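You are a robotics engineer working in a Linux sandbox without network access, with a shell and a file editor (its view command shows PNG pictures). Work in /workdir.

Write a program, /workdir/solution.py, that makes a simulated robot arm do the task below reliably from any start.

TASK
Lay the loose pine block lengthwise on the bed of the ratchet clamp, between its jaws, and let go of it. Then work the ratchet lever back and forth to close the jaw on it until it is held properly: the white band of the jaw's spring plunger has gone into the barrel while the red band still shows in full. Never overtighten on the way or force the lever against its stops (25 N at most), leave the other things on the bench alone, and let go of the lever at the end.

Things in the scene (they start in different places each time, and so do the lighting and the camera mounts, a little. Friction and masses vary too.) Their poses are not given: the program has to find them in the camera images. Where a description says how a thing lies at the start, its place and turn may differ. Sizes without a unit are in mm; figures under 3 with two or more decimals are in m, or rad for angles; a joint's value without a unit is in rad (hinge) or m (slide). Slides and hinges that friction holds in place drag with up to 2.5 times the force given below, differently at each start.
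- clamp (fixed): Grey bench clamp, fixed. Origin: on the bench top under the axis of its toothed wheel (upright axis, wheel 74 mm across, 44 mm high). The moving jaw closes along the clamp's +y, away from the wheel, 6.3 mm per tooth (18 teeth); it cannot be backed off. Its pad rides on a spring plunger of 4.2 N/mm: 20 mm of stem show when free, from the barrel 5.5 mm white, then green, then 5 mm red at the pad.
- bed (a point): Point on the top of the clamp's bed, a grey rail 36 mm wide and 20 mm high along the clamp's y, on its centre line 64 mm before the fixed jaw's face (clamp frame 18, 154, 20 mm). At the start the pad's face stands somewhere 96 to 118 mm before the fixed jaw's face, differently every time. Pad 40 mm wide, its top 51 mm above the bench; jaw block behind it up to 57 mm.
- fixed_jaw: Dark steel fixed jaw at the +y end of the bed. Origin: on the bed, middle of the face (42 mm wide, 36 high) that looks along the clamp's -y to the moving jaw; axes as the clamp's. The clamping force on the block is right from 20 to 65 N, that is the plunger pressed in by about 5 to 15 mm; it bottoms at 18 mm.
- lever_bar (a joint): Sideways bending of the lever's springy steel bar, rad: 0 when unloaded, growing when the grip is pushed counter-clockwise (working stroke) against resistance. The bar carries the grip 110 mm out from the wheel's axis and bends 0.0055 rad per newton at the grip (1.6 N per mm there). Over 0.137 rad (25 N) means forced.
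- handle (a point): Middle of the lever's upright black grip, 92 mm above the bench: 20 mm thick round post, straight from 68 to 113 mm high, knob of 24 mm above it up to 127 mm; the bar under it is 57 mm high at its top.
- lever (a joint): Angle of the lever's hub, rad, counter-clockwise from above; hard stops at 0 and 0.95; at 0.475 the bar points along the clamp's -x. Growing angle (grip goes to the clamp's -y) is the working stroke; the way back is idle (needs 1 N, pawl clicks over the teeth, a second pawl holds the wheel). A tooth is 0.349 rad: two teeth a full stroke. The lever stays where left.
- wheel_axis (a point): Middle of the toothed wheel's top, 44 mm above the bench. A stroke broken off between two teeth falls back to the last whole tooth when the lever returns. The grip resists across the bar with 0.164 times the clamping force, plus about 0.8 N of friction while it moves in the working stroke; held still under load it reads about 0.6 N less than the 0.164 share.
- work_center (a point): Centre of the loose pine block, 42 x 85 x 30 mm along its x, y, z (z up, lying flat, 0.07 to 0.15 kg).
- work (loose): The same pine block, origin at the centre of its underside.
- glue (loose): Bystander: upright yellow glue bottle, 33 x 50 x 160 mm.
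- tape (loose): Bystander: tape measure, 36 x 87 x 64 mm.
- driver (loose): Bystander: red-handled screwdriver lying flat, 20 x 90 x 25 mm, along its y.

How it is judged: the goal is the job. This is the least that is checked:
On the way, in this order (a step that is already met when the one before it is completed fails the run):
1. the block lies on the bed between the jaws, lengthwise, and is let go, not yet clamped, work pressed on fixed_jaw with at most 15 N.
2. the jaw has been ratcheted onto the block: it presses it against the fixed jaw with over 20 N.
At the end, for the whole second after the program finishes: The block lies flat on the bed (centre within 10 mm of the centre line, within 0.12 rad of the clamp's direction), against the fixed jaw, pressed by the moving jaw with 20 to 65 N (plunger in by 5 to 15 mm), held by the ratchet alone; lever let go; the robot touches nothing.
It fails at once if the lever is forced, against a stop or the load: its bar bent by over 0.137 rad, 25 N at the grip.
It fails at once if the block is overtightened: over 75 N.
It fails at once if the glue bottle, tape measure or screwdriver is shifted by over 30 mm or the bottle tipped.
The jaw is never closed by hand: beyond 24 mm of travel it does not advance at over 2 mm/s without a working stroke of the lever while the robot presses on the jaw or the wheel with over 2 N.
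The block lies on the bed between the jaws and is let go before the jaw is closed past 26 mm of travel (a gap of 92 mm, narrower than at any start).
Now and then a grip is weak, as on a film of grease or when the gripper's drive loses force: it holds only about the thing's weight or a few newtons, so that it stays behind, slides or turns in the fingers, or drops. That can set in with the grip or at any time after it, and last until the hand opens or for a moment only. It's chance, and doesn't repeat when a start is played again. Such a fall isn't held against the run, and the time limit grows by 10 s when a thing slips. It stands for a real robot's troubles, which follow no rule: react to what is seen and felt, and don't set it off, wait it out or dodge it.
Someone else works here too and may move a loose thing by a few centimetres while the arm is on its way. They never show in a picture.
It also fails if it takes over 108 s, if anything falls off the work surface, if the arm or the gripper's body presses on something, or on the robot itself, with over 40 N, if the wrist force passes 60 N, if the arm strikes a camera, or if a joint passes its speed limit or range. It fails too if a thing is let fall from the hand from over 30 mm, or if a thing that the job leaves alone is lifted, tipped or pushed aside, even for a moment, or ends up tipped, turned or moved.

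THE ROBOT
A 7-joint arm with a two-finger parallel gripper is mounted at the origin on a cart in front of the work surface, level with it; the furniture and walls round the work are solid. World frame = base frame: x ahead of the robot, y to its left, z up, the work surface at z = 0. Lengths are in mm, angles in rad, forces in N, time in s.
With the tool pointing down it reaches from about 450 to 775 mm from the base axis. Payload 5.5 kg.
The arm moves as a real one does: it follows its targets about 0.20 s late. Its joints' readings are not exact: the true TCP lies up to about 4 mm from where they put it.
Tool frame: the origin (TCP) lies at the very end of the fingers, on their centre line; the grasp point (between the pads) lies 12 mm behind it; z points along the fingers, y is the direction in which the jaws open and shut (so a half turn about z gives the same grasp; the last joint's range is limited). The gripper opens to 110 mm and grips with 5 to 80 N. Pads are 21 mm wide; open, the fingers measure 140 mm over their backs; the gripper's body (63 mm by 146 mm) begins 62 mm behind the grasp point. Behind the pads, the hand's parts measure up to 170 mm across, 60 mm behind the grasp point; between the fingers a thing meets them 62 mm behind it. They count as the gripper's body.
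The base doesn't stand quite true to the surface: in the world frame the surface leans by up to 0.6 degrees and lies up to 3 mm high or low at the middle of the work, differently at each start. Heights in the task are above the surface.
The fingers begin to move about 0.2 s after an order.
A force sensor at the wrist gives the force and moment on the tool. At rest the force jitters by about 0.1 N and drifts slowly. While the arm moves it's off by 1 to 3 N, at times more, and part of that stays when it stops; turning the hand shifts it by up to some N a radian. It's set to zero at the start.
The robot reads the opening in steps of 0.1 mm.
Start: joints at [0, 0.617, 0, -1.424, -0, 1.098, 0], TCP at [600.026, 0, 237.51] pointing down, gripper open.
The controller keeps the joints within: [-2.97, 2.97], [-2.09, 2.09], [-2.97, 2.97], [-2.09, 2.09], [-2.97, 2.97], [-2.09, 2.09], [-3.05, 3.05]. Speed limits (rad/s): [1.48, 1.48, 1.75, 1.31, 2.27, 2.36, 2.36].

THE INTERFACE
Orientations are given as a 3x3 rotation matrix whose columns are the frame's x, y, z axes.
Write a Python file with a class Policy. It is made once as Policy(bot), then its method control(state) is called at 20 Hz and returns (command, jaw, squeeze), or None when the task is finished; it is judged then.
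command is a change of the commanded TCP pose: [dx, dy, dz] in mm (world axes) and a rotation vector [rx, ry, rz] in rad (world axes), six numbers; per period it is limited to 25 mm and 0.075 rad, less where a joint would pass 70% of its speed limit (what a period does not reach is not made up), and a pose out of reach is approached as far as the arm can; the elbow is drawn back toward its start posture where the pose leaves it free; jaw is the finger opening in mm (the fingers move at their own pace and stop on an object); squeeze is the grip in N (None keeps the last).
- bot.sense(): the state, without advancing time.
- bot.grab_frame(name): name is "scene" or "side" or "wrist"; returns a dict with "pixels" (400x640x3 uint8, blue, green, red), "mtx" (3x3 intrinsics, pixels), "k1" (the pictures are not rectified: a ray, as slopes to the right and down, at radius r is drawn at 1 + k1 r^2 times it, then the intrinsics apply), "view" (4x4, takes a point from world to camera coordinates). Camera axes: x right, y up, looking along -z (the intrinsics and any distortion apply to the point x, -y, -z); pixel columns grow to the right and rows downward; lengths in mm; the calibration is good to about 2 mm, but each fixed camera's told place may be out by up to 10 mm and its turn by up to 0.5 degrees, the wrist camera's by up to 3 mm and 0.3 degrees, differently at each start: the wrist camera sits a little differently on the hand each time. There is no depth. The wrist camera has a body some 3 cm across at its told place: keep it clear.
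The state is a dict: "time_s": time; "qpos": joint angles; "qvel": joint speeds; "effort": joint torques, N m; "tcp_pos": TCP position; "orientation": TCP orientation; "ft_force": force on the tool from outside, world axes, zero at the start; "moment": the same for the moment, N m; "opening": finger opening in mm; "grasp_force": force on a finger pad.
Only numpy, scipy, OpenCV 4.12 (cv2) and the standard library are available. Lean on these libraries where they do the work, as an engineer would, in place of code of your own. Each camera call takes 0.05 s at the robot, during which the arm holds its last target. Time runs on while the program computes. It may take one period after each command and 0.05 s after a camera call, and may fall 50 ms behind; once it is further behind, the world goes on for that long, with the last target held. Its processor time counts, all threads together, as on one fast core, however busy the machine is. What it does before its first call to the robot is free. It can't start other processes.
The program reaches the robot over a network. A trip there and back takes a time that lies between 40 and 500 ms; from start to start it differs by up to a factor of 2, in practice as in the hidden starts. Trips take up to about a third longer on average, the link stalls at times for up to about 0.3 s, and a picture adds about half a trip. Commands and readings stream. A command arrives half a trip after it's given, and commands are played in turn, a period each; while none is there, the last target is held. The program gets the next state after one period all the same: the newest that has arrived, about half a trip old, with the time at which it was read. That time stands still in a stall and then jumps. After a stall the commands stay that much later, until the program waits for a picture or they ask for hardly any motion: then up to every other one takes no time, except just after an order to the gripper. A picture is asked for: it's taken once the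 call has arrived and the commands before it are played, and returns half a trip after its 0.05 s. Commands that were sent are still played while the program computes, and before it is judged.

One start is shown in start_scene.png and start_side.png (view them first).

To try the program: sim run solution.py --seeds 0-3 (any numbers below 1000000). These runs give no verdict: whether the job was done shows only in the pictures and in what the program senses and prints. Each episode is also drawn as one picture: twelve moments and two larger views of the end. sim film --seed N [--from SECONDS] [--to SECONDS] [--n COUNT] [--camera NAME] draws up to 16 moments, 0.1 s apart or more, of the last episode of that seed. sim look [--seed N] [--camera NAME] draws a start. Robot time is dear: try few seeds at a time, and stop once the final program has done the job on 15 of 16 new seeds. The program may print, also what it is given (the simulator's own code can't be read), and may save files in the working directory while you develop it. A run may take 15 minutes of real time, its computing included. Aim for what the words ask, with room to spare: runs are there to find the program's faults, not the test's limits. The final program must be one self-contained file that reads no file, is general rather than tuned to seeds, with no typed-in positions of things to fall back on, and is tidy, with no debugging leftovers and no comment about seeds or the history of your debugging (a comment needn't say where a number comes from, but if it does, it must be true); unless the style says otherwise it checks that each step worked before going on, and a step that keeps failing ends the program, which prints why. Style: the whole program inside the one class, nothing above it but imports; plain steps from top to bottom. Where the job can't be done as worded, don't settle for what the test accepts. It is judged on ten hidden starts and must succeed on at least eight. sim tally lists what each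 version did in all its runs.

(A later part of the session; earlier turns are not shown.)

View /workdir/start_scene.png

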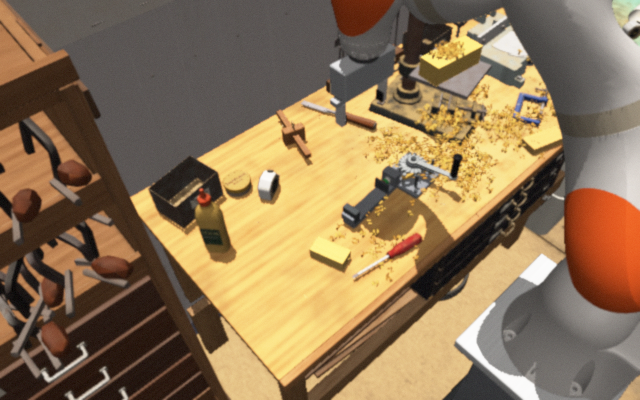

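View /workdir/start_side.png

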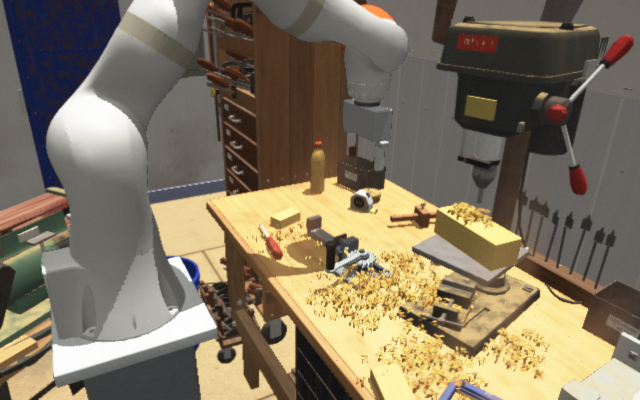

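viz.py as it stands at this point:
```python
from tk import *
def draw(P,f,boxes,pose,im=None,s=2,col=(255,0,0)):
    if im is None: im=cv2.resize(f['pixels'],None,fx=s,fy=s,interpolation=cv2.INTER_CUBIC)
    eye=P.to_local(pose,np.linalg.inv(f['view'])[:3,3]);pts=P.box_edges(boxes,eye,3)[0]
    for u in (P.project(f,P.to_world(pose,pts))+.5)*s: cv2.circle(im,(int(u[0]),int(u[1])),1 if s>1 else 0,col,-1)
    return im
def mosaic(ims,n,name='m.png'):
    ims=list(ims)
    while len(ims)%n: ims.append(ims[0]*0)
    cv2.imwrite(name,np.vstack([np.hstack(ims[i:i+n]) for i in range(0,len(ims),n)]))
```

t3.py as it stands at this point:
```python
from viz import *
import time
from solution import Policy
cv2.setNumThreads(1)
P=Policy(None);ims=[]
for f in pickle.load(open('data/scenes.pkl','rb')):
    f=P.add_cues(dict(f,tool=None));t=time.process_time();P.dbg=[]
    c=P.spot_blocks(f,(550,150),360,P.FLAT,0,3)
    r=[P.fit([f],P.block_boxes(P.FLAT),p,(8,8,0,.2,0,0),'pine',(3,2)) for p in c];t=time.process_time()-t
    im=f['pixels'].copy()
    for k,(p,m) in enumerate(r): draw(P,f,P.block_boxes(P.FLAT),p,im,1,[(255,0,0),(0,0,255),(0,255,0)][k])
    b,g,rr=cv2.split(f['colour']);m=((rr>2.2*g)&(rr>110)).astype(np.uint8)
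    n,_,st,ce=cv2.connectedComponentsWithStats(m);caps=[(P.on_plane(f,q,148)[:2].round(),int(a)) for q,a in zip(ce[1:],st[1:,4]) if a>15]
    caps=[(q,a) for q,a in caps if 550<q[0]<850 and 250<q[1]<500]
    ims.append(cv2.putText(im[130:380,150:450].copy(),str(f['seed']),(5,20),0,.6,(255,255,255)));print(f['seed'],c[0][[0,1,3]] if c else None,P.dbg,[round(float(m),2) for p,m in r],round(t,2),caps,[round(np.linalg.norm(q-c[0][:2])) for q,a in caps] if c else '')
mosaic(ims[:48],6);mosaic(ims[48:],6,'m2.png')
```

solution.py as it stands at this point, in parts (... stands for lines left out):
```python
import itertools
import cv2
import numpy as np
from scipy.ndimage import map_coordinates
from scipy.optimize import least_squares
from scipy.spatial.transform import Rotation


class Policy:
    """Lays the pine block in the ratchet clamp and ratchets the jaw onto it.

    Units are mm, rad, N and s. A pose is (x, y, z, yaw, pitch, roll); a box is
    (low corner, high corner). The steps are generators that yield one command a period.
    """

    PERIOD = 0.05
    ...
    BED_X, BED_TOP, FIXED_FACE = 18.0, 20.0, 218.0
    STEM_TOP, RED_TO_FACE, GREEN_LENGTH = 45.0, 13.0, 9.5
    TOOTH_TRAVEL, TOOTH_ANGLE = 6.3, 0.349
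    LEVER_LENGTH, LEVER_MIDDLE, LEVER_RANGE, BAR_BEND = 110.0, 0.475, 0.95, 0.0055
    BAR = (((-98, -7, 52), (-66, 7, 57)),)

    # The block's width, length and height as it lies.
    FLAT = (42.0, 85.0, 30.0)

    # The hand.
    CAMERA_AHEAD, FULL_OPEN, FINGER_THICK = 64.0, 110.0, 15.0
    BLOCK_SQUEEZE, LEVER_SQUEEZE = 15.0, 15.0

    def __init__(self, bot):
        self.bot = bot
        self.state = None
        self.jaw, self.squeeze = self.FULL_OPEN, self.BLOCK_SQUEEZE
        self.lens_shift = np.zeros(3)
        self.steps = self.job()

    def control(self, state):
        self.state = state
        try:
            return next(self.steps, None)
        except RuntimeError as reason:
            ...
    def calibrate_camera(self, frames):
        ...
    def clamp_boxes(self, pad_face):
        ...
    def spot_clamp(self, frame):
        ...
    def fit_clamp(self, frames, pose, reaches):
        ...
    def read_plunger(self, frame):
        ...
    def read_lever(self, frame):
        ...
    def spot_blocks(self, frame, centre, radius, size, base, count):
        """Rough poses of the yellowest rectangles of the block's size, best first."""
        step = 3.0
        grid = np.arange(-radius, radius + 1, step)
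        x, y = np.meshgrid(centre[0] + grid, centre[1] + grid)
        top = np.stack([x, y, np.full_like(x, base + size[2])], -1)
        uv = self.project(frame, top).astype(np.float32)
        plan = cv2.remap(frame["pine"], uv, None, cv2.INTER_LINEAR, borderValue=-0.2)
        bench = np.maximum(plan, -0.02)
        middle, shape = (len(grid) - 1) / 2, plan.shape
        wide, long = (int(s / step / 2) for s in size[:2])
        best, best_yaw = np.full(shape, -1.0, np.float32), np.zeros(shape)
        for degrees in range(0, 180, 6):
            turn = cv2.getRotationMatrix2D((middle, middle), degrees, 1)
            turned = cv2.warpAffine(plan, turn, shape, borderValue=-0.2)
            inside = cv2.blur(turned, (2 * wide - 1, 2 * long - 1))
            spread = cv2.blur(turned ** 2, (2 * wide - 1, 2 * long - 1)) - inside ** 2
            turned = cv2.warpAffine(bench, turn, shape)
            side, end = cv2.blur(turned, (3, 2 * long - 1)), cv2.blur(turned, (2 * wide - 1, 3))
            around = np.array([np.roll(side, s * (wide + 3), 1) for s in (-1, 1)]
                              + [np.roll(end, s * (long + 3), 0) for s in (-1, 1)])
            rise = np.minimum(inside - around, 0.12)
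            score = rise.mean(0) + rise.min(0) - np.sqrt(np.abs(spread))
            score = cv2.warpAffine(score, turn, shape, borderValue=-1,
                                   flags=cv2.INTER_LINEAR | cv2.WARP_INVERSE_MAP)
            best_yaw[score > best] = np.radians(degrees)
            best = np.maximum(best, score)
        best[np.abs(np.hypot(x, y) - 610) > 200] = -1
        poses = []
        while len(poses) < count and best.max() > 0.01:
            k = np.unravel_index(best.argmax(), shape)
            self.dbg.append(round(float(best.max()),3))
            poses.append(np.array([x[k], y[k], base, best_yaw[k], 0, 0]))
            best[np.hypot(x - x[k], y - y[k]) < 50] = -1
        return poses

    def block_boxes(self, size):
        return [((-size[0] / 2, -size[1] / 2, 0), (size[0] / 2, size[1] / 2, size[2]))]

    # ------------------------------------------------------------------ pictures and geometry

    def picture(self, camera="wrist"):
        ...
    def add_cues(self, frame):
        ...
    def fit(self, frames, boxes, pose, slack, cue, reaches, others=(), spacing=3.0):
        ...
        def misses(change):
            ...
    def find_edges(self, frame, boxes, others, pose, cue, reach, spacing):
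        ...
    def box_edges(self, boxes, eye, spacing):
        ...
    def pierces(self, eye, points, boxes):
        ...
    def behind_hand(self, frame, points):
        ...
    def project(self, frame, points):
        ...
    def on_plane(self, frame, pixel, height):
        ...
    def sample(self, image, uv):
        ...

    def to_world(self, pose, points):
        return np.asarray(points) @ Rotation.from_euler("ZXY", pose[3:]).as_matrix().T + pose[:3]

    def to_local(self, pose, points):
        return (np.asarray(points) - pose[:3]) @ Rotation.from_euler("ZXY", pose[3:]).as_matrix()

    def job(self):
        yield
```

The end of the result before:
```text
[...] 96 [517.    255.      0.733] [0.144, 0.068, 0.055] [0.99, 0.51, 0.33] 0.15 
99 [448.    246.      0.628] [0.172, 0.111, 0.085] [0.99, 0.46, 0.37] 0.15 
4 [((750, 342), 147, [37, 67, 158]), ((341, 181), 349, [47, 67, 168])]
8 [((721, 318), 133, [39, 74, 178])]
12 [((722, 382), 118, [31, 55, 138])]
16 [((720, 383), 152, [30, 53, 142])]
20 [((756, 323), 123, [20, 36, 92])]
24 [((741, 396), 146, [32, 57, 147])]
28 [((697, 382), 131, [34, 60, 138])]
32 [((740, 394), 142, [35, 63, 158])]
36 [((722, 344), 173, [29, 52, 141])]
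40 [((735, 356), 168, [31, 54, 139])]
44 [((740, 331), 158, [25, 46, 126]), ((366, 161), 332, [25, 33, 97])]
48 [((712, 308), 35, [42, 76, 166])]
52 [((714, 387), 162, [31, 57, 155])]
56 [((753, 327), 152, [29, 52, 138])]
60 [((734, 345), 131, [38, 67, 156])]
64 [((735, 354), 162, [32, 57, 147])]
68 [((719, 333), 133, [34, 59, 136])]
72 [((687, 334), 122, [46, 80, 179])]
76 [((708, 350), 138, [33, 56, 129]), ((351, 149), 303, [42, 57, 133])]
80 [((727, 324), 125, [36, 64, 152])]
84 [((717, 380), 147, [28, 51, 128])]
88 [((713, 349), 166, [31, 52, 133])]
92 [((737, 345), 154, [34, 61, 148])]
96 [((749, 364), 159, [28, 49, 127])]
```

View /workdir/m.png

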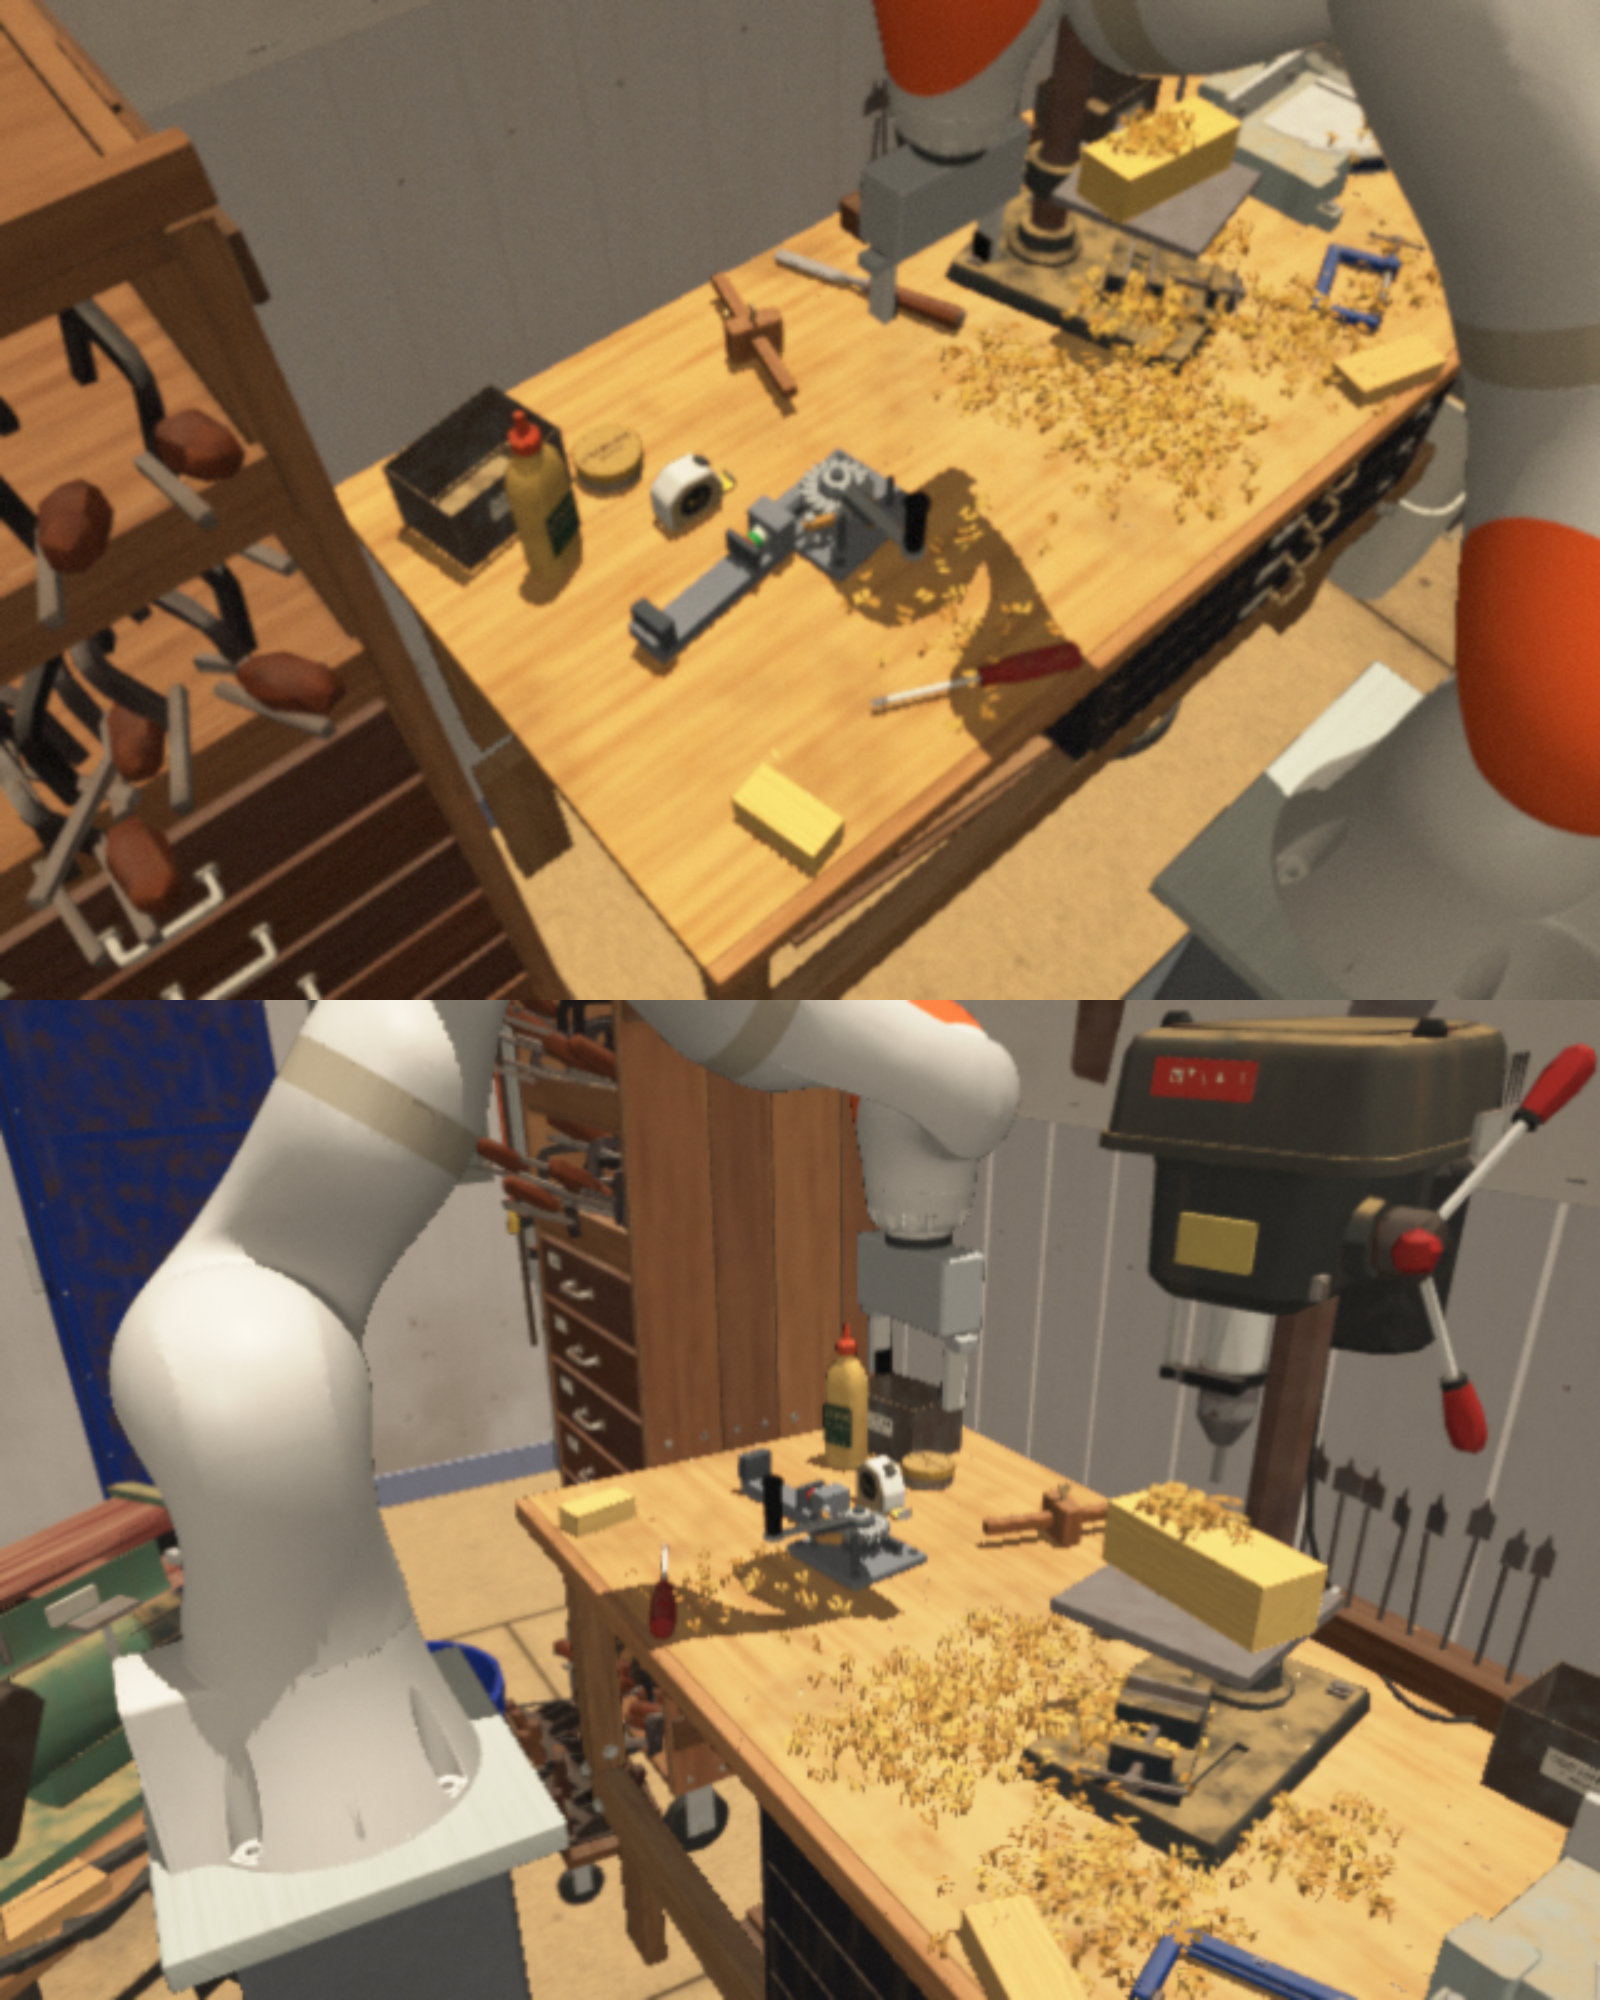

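```bash
cd /workdir; python3 - <<'E'
s=open('solution.py').read()
s=s.replace("""            self.dbg.append(round(float(best.max()),3))
""","")
s=s.replace("""
    def job(self):
        yield
""","")
s=s.replace("""    BLOCK_SQUEEZE, LEVER_SQUEEZE = 15.0, 15.0
""","""    SQUEEZE = 15.0

    # Heights of the fingertips above the bench, or above the block's underside.
    LOOK_HEIGHT, CARRY_HEIGHT, BLOCK_GRIP_HEIGHT, LEVER_GRIP_HEIGHT = 175.0, 95.0, 9.0, 77.0

    # Least press of the plunger that is aimed for; the most is a tooth's travel more.
    LEAST_PRESS = 6.4
""").replace("self.BLOCK_SQUEEZE","self.SQUEEZE")
s=s.replace("""        self.jaw, self.squeeze = self.FULL_OPEN, self.SQUEEZE
""","""        self.jaw = self.FULL_OPEN
""").replace("""        self.bot = bot
""","""        cv2.setNumThreads(1)
        self.bot = bot
""")
job='''# ------------------------------------------------------------------ the job

    def job(self):
        yield from self.survey()
        yield from self.load_block()
        yield from self.tighten()

    def survey(self):
        """Find the clamp, its gap and its lever, the bottle, and roughly the block."""
        self.target = self.hand()
        scene, first = self.picture("scene"), self.picture()
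        self.clamp = self.fit_clamp([first], self.spot_clamp(first), (14, 8, 4))
        second = yield from self.look_at_clamp()
        self.calibrate_camera([first, second])
        self.clamp = self.fit_clamp([first, second], self.clamp, (8, 4, 2, 2))
        self.pad_face, _ = self.read_plunger(second)
        self.lever = self.read_lever(second)
        self.bottle = self.spot_bottle(scene)
        self.block = self.see_block(scene, self.clamp[:2] + (-50, 100), 360)
        print(f"clamp {self.clamp.round(3)} pad {self.pad_face:.2f} lever {self.lever:.3f} shift {self.lens_shift.round(2)} bottle {self.bottle} block {self.block}")

    def load_block(self):
        for _ in range(5):
            if not (yield from self.pick_block()):
                continue
            if not (yield from self.place_block()):
                continue
            return
        raise RuntimeError("the block would not go onto the bed")

    def pick_block(self):
        """Grip the block across its width and lift it. Says whether it came along."""
        yaw = self.grip_yaws(self.block)[0]
        yield from self.travel(self.block[:2] - 30 * self.heading(yaw), yaw, self.FULL_OPEN)
        high = self.picture()
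        self.block = self.see_block(high, self.block[:2], 120)
        spot, yaw, opening = self.plan_grip(high)
        print(f"{self.state['time_s']:.1f} block {self.block.round(3)} grip {spot} {yaw:.2f} {opening}")
        self.jaw = opening
        yield from self.move((*spot, self.target[2], yaw))
        if not (yield from self.lower(self.block[2] + 42, 130, 8)):
            return False
        low = self.picture()
        slack = (4, 4, 3, 0.05, 0, 0)
        boxes = self.block_boxes(self.FLAT)
        pose, match = self.fit([high, low], boxes, self.block, slack, "pine", (6, 3, 2))
        print(f"{self.state['time_s']:.1f} low {pose.round(3)} {match:.2f}")
        if match < 0.7:
            return False
        spot = spot + pose[:2] - self.block[:2]
        yaw += pose[3] - self.block[3]
        self.block = pose
        yield from self.move((*spot, self.target[2], yaw))
        if not (yield from self.lower(self.block[2] + self.BLOCK_GRIP_HEIGHT, 35, 5)):
            return False
        yield from self.set_jaw(0)
        print(f"{self.state['time_s']:.1f} grip {self.state['opening']:.1f} {self.state['grasp_force']:.1f} {self.state['ft_force'].round(1)}")
        self.in_hand = np.array([(self.block[:2] - spot) @ self.heading(yaw), 0,
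                                 -self.BLOCK_GRIP_HEIGHT, np.pi / 2, 0, 0])
        self.pick_spot = self.target.copy()
        return (yield from self.move((*spot, self.clamp[2] + self.CARRY_HEIGHT, yaw), 150, self.dropped))

    def place_block(self):
        yaw = self.clamp[3] - np.pi / 2
        seat = self.to_world(self.clamp, (self.BED_X, (self.pad_face + self.FIXED_FACE) / 2, self.BED_TOP))
        spot = seat[:2] - self.in_hand[0] * self.heading(yaw)
        if not (yield from self.move((*spot, self.target[2], yaw), stop=self.dropped)):
            return False
        yield from self.settle()
        frame = self.picture()
        hand = np.r_[self.hand(), 0, 0]
        guess = np.r_[self.to_world(hand, self.in_hand[:3]), hand[3] + np.pi / 2, 0, 0]
        pose, match = self.fit([frame], self.block_boxes(self.FLAT), guess, (6, 6, 4, 0.03, 0.15, 0), "pine", (10, 5, 2, 2), spacing=2)
        print(f"{self.state['time_s']:.1f} in hand {(pose - guess).round(3)} {match:.2f}")
        shift = seat - pose[:3]
        yield from self.move(self.target + (*shift[:2], shift[2] + 42, 0))
        bed = self.target[2] - 42
        yield from self.settle()
        if not (yield from self.lower(bed + 4, 25, 5)):
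            return False
        touched = not (yield from self.lower(bed - 5, 5, 2.5))
        print(f"{self.state['time_s']:.1f} touched {touched} at {self.target[2] - bed:.2f} {self.state['ft_force'].round(1)}")
        yield from self.set_jaw(53)
        yield from self.rise()
        return True

    def tighten(self):
        for _ in range(4):
            frame = yield from self.look_at_clamp()
            pad, green = self.read_plunger(frame)
            self.lever = self.read_lever(frame)
            slack = self.FIXED_FACE - self.FLAT[1] - pad
            print(f"{self.state['time_s']:.1f} pad {pad:.2f} green {green:.2f} lever {self.lever:.3f}")
            if slack < 1.5 and green < 8.2:
                return
            teeth = 1 if slack < 1.5 else int(np.ceil((slack + self.LEAST_PRESS) / self.TOOTH_TRAVEL))
            yield from self.ratchet(teeth)

    def ratchet(self, teeth):
        yield from self.grip_lever()
        yield from self.release_lever()

    def grip_lever(self):
        grip = self.lever_grip(self.lever)
        yield from self.travel(grip[:2], grip[3], 60)
        if not (yield from self.lower(grip[2], 70, 6)):
            raise RuntimeError("something is in the way of the lever's grip")
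        yield from self.set_jaw(0)
        print(f"{self.state['time_s']:.1f} lever grip {self.state['opening']:.1f} {self.state['ft_force'].round(1)}")

    def release_lever(self):
        yield from self.set_jaw(60)
        yield from self.rise()

    def lever_grip(self, angle):
        """Where the hand is when it holds the lever at this angle."""
        yaw = self.clamp[3] + angle - self.LEVER_MIDDLE
        spot = self.clamp[:2] - self.LEVER_LENGTH * self.heading(yaw)
        return np.array([*spot, self.clamp[2] + self.LEVER_GRIP_HEIGHT, yaw])

    def swing(self, angle, speed=0.6):
        start = self.lever
        for share in self.ramp(abs(angle - start) / speed):
            self.lever = start + (angle - start) * share
            yield self.command(self.lever_grip(self.lever))

    def look_at_clamp(self):
        """A wrist picture from above the plunger, with the whole clamp in view."""
        yield from self.travel(self.to_world(self.clamp, (-95, 108, 0))[:2], self.clamp[3], self.FULL_OPEN)
        return self.picture()

    def grip_yaws(self, block):
        """The hand's yaws that grip the block across its width, nearest the placing yaw first."""
        yaws = (block[3] + np.pi / 2) % np.pi + np.array([-np.pi, 0])
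        return sorted(yaws[yaws > -2.4], key=lambda yaw: abs(yaw - self.clamp[3] + np.pi / 2))

    def plan_grip(self, frame):
        return self.block[:2].copy(), self.grip_yaws(self.block)[0], 70

    def dropped(self):
        return self.state["opening"] < 25

    # ------------------------------------------------------------------ moving the hand

    def hand(self):
        """The hand's measured (x, y, z, yaw); at yaw 0 its camera is on the +x side."""
        across = self.state["orientation"][:, 1]
        return np.r_[self.state["tcp_pos"], np.arctan2(-across[0], across[1])]

    def heading(self, yaw):
        return np.array([np.cos(yaw), np.sin(yaw)])

    def command(self, target):
        step, self.target = target - self.target, np.array(target, float)
        return [*step[:3], 0, 0, step[3]], self.jaw, self.SQUEEZE

    def ramp(self, seconds):
        """Shares of a way done after each period, at a speed that swells and fades smoothly."""
        count = int(np.ceil(seconds / self.PERIOD))
        ease = min(max(count // 2, 2), 7)
        speeds = np.convolve(np.ones(max(count, 1)), np.hanning(ease + 2)[1:-1])
        return np.cumsum(speeds) / speeds.sum()

    def move(self, goal, speed=200.0, stop=None):
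        """Move in a line. Breaks off and returns False as soon as `stop` says so."""
        start = self.target
        way = np.array(goal, float) - start
        for share in self.ramp(max(np.linalg.norm(way[:3]) / speed, abs(way[3]) / 1.1)):
            if stop and stop():
                return False
            yield self.command(start + way * share)
        return True

    def settle(self, stop=None):
        """Wait until the hand has come to rest at its target, or `stop` says so (False)."""
        for _ in range(30):
            if stop and stop():
                return False
            off = (self.hand() - self.target) * (1, 1, 1, 150)
            if np.linalg.norm(off) < 0.4 and np.abs(self.state["qvel"]).max() < 0.012:
                return True
            yield self.command(self.target)
        print("unsettled", off)
        return True

    def rise(self):
        if self.target[2] < self.clamp[2] + self.LOOK_HEIGHT - 1:
            yield from self.move((*self.target[:2], self.clamp[2] + self.LOOK_HEIGHT, self.target[3]))

    def travel(self, spot, yaw, opening):
        """Go up clear of everything on the bench, then across, and come to rest."""
        yield from self.rise()
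        self.jaw = opening
        yield from self.move((*spot, self.clamp[2] + self.LOOK_HEIGHT, yaw))
        yield from self.settle()

    def lower(self, height, speed, force):
        """Go straight down. On meeting this force, stay where it was met and return False."""
        rest = self.state["ft_force"][2]

        def met():
            return self.state["ft_force"][2] - rest > force

        goal = (*self.target[:2], height, self.target[3])
        if (yield from self.move(goal, speed, met)) and (yield from self.settle(met)):
            return True
        yield self.command((*goal[:2], self.state["tcp_pos"][2] + 0.3, goal[3]))
        yield from self.settle()
        return False

    def set_jaw(self, opening):
        """Order the fingers and wait until they have moved and stopped."""
        self.jaw = opening
        before, seen = self.state["opening"], []
        for _ in range(60):
            yield self.command(self.target)
            now, gap = self.state["time_s"], self.state["opening"]
            seen.append((now, gap))
            earlier = [g for t, g in seen if t <= now - 0.14]
            if abs(gap - opening) < 1 or (earlier and abs(gap - earlier[-1]) < 0.6 < abs(gap - before) - 2):
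                return

'''
s=s.replace("#JOB\n\n",job)
s=s.replace('''    def block_boxes(self, size):''','''    def see_block(self, frame, centre, radius):
        found = []
        for pose in self.spot_blocks(frame, centre, radius, self.FLAT, self.clamp[2], 3):
            found.append(self.fit([frame], self.block_boxes(self.FLAT), pose, (8, 8, 2, 0.2, 0, 0), "pine", (4, 2, 2)))
        print("  matches", [round(float(m), 2) for _, m in found])
        pose, match = max(found, key=lambda f: f[1], default=(None, 0))
        if match < 0.55:
            raise RuntimeError("no block")
        return pose

    def spot_bottle(self, frame):
        """Where the glue bottle may stand: under each small orange-red spot at its cap's height."""
        blue, green, red = cv2.split(frame["colour"])
        spots = ((red > 2 * green) & (green > 1.5 * blue) & (red > 70)).astype(np.uint8)
        _, _, stats, centres = cv2.connectedComponentsWithStats(spots)
        area = stats[:, cv2.CC_STAT_AREA]
        caps = [self.on_plane(frame, c, 145)[:2] for c in centres[(area > 20) & (area < 220)]]
        return [cap for cap in caps if 450 < np.linalg.norm(cap) < 950]

    def block_boxes(self, size):''')
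open('solution.py','w').write(s)
E
cat > mk.py <<'E'
import sys
# builds dev.py: solution.py plus recording, plus optional overrides
src=open('solution.py').read().replace('class Policy:','class Base:')
src+='''
import pickle,time,os
class Rec(Base):
    def __init__(s,bot):
        super().__init__(bot); s.frames=[]; s.trace=[]; s.tag=str(time.time_ns()); s.notes=[]
    def picture(s,camera="wrist"):
        f=super().picture(camera)
        g={k:(v.copy() if hasattr(v,'copy') else v) for k,v in f.items() if k in('pixels','mtx','k1','view','tool','opening')}
        g.update(name=camera,t=s.state['time_s'],shift=s.lens_shift.copy(),lever=getattr(s,'lever',None),block=getattr(s,'block',None)); s.frames.append(g); return f
    def control(s,st):
        try: out=super().control(st)
        except Exception:
            import traceback; print(traceback.format_exc()); out=None
        s.trace.append(np.r_[st['time_s'],s.hand(),s.target,st['ft_force'],st['opening'],st['grasp_force'],s.jaw,getattr(s,'lever',0),st['qpos']])
        if out is None:
            print('rec',s.tag); pickle.dump(dict(frames=s.frames,trace=np.array(s.trace),clamp=getattr(s,'clamp',None),shift=s.lens_shift),open(f'data/run_{s.tag}.pkl','wb'))
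        return out
'''
src+=open(sys.argv[1]).read() if len(sys.argv)>1 else 'class Policy(Rec): pass\n'
open('dev.py','w').write(src)
E
cat > exp1.py <<'E'
class Policy(Rec):
    def tighten(s):
        f=yield from s.look_at_clamp()
        pad,green=s.read_plunger(f); s.lever=s.read_lever(f); print('pad',pad,green,s.lever)
        n=int(np.ceil((133-pad+6.4)/6.3)); print('teeth',n)
        yield from s.grip_lever()
        for a in [.04,.12,.2,.3,.4,.5,.6,.7,.8,.91,.8,.7,.04]:
            yield from s.swing(a); yield from s.settle(); f=s.picture()
            try: r=s.read_plunger(f)
            except Exception as e: r=(0,0)
            c,sn=s.heading(s.target[3]); F=s.state['ft_force']
            print(f"{s.state['time_s']:.1f} a {a} pad {r[0]:.2f} tang {-sn*F[0]+c*F[1]:.2f} rad {c*F[0]+sn*F[1]:.2f} z {F[2]:.2f} op {s.state['opening']:.1f}")
        for k in range(n//2-1):
            for a in (.91,.04):
                yield from s.swing(a); yield from s.settle(); s.picture()
        yield from s.release_lever()
        f=yield from s.look_at_clamp(); print(s.read_plunger(f),s.read_lever(f))
E
python3 mk.py exp1.py; sim run dev.py --seeds 2-3
```

```text
seed 2: stopped at 8.48 s: the arm or the gripper's body pressed on something with over 40 N (gripper body/arm wrist3 on glue_c0) (8.48 s, 0.57 s of it while the program computed)
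  peaks (forces smoothed over 0.04 s; joint_speed as a share of its limit): {'wrist_N': 35.06, 'joint_speed': 0.42}; upsets: ['work was moved 19 mm at 4.9 s']
  printed:
      matches [0.99, 0.56, 0.47]
    clamp [ 5.67841e+02 -3.58640e+01 -3.48700e+00 -1.18000e-01  0.00000e+00
      0.00000e+00] pad 107.14 lever 0.486 shift [ 0.73 -5.68  0.59] bottle [array([678.67002809, 328.67369653]), array([668.53801877, 649.00909137]), array([633.68562206, 620.37688172])] block [578.86114745 393.56533226  -4.64995346   1.98097236   0.
       0.        ]
    unsettled [ 0.00390249 -0.00732714  0.00051668 -0.00343248]
      matches [0.9, 0.31, 0.24]
    6.5 block [598.912 374.846 -12.499   1.994   0.      0.   ] grip [598.9121131  374.84571802] 0.42 70
seed 3: ran (73.43 s, 0.67 s of it while the program computed)
  peaks (forces smoothed over 0.04 s; joint_speed as a share of its limit): {'wrist_N': 30.74, 'joint_speed': 0.5}; upsets: ['work was moved 25 mm at 2.0 s']
  printed:
      matches [0.95, 0.64, 0.35]
    clamp [ 5.93169e+02  4.05330e+01 -4.51900e+00  3.10000e-02  0.00000e+00
      0.00000e+00] pad 99.64 lever 0.829 shift [ 0.52 -3.59  2.19] bottle [array([759.1169126 , 313.83051432]), array([679.13196225, 642.80826106])] block [ 5.12751931e+02  2.89644848e+02 -2.28523488e+01  6.62467421e-02
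      0.00000000e+00  0.00000000e+00]
    unsettled [-0.01109126 -0.00539468 -0.00278209  0.0016926 ]
      matches [0.85, 0.05, 0.3]
    6.6 block [ 4.85644e+02  3.17071e+02 -4.63500e+00  8.10000e-02  0.00000e+00
      0.00000e+00] grip [485.64360403 317.07088519] -1.49 70
    unsettled [-0.00615727 -0.00473408  0.00032294  0.00132111]
    9.9 low [ 4.85195e+02  3.17484e+02 -5.09500e+00  7.50000e-02  0.00000e+00
      0.00000e+00] 0.87
    12.7 grip 42.0 15.0 [-0.2 -0.6  0.6]
    15.3 in hand [ 0.262  0.23  -0.43  -0.004  0.004  0.   ] 0.89
    20.0 touched True at 0.11 [-3.3 -1.4 13.6]
    unsettled [-0.00869289  0.00189595 -0.00528854  0.00620079]
    pad 99.60801452623689 8.708014526237335 0.8295785937979283
    teeth 7
    unsettled [-0.01161342 -0.00593164 -0.00436083  0.00158167]
    30.9 lever grip 19.7 [ 0.  -0.3  0.1]
    unsettled [ 0.27762837 -0.2050946   0.09103647 -0.0467591 ]
    34.1 a 0.04 pad 97.53 tang -2.19 rad 3.64 z 1.32 op 19.7
    unsettled [ 0.30519752 -0.07857843  0.09434061 -0.0372243 ]
    36.1 a 0.12 pad 97.60 tang -0.33 rad 3.13 z 0.61 op 19.7
    37.2 a 0.2 pad 97.64 tang 0.04 rad 2.94 z 0.19 op 19.7
    38.4 a 0.3 pad 99.19 tang 0.47 rad 2.29 z -0.51 op 19.7
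    39.6 a 0.4 pad 101.25 tang 0.80 rad 1.83 z -0.55 op 19.7
    40.9 a 0.5 pad 103.24 tang 0.73 rad 1.44 z -0.67 op 19.7
    unsettled [ 0.06368755  0.05178935  0.01135297 -0.00102412]
    43.0 a 0.6 pad 103.65 tang 0.88 rad 0.99 z -0.82 op 19.7
    44.4 a 0.7 pad 0.00 tang 1.09 rad 0.37 z -0.18 op 19.7
    unsettled [-0.02378842  0.04613363 -0.00442953  0.00202382]
    46.5 a 0.8 pad 0.00 tang 1.18 rad 0.09 z 0.05 op 19.7
    unsettled [-0.06636095  0.04816046 -0.00454338  0.00519367]
    48.5 a 0.91 pad 0.00 tang 1.42 rad -0.43 z 0.78 op 19.7
    49.7 a 0.8 pad 0.00 tang -1.50 rad 0.07 z -0.20 op 19.7
    50.9 a 0.7 pad 0.00 tang -1.40 rad 0.49 z -0.74 op 19.7
    unsettled [ 0.27831152 -0.20849372  0.09465908 -0.04756573]
    54.1 a 0.04 pad 109.09 tang -2.28 rad 3.69 z 1.42 op 19.7
    unsettled [-6.08322732e-02  4.85106967e-02 -7.37558057e-06  2.75036600e-03]
    unsettled [ 0.27730684 -0.21491911  0.0912902  -0.05078645]
    unsettled [-0.12342094  0.12223757 -0.01915145  0.0138293 ]
    unsettled [ 0.27989361 -0.20929644  0.09376314 -0.05071419]
    (np.float64(132.85337351075265), np.float64(8.853373510754977)) 0.03958556982695699
    rec 1799219734773262144
seed 2 drawn, picture: /workdir/pics/film_3_2.png
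seed 3 drawn, picture: /workdir/pics/film_3_3.png
2 run
```

View /workdir/pics/film_3_2.png

```bash
cd /workdir; cat > show.py <<'E'
from viz import *
import sys,glob
D=pickle.load(open(sorted(glob.glob('data/run_*'))[int(sys.argv[1])],'rb'))
F=D['frames'];idx=[int(a) for a in sys.argv[2:]] or range(len(F))
mosaic([cv2.putText(F[i]['pixels'].copy(),f"{i} t={F[i]['t']:.1f}",(5,390),0,.6,(255,255,255)) for i in idx],3)
E
python3 show.py -1 2 3 4 5 6 7 11 14 16 19 21 -1
```

View /workdir/m.png

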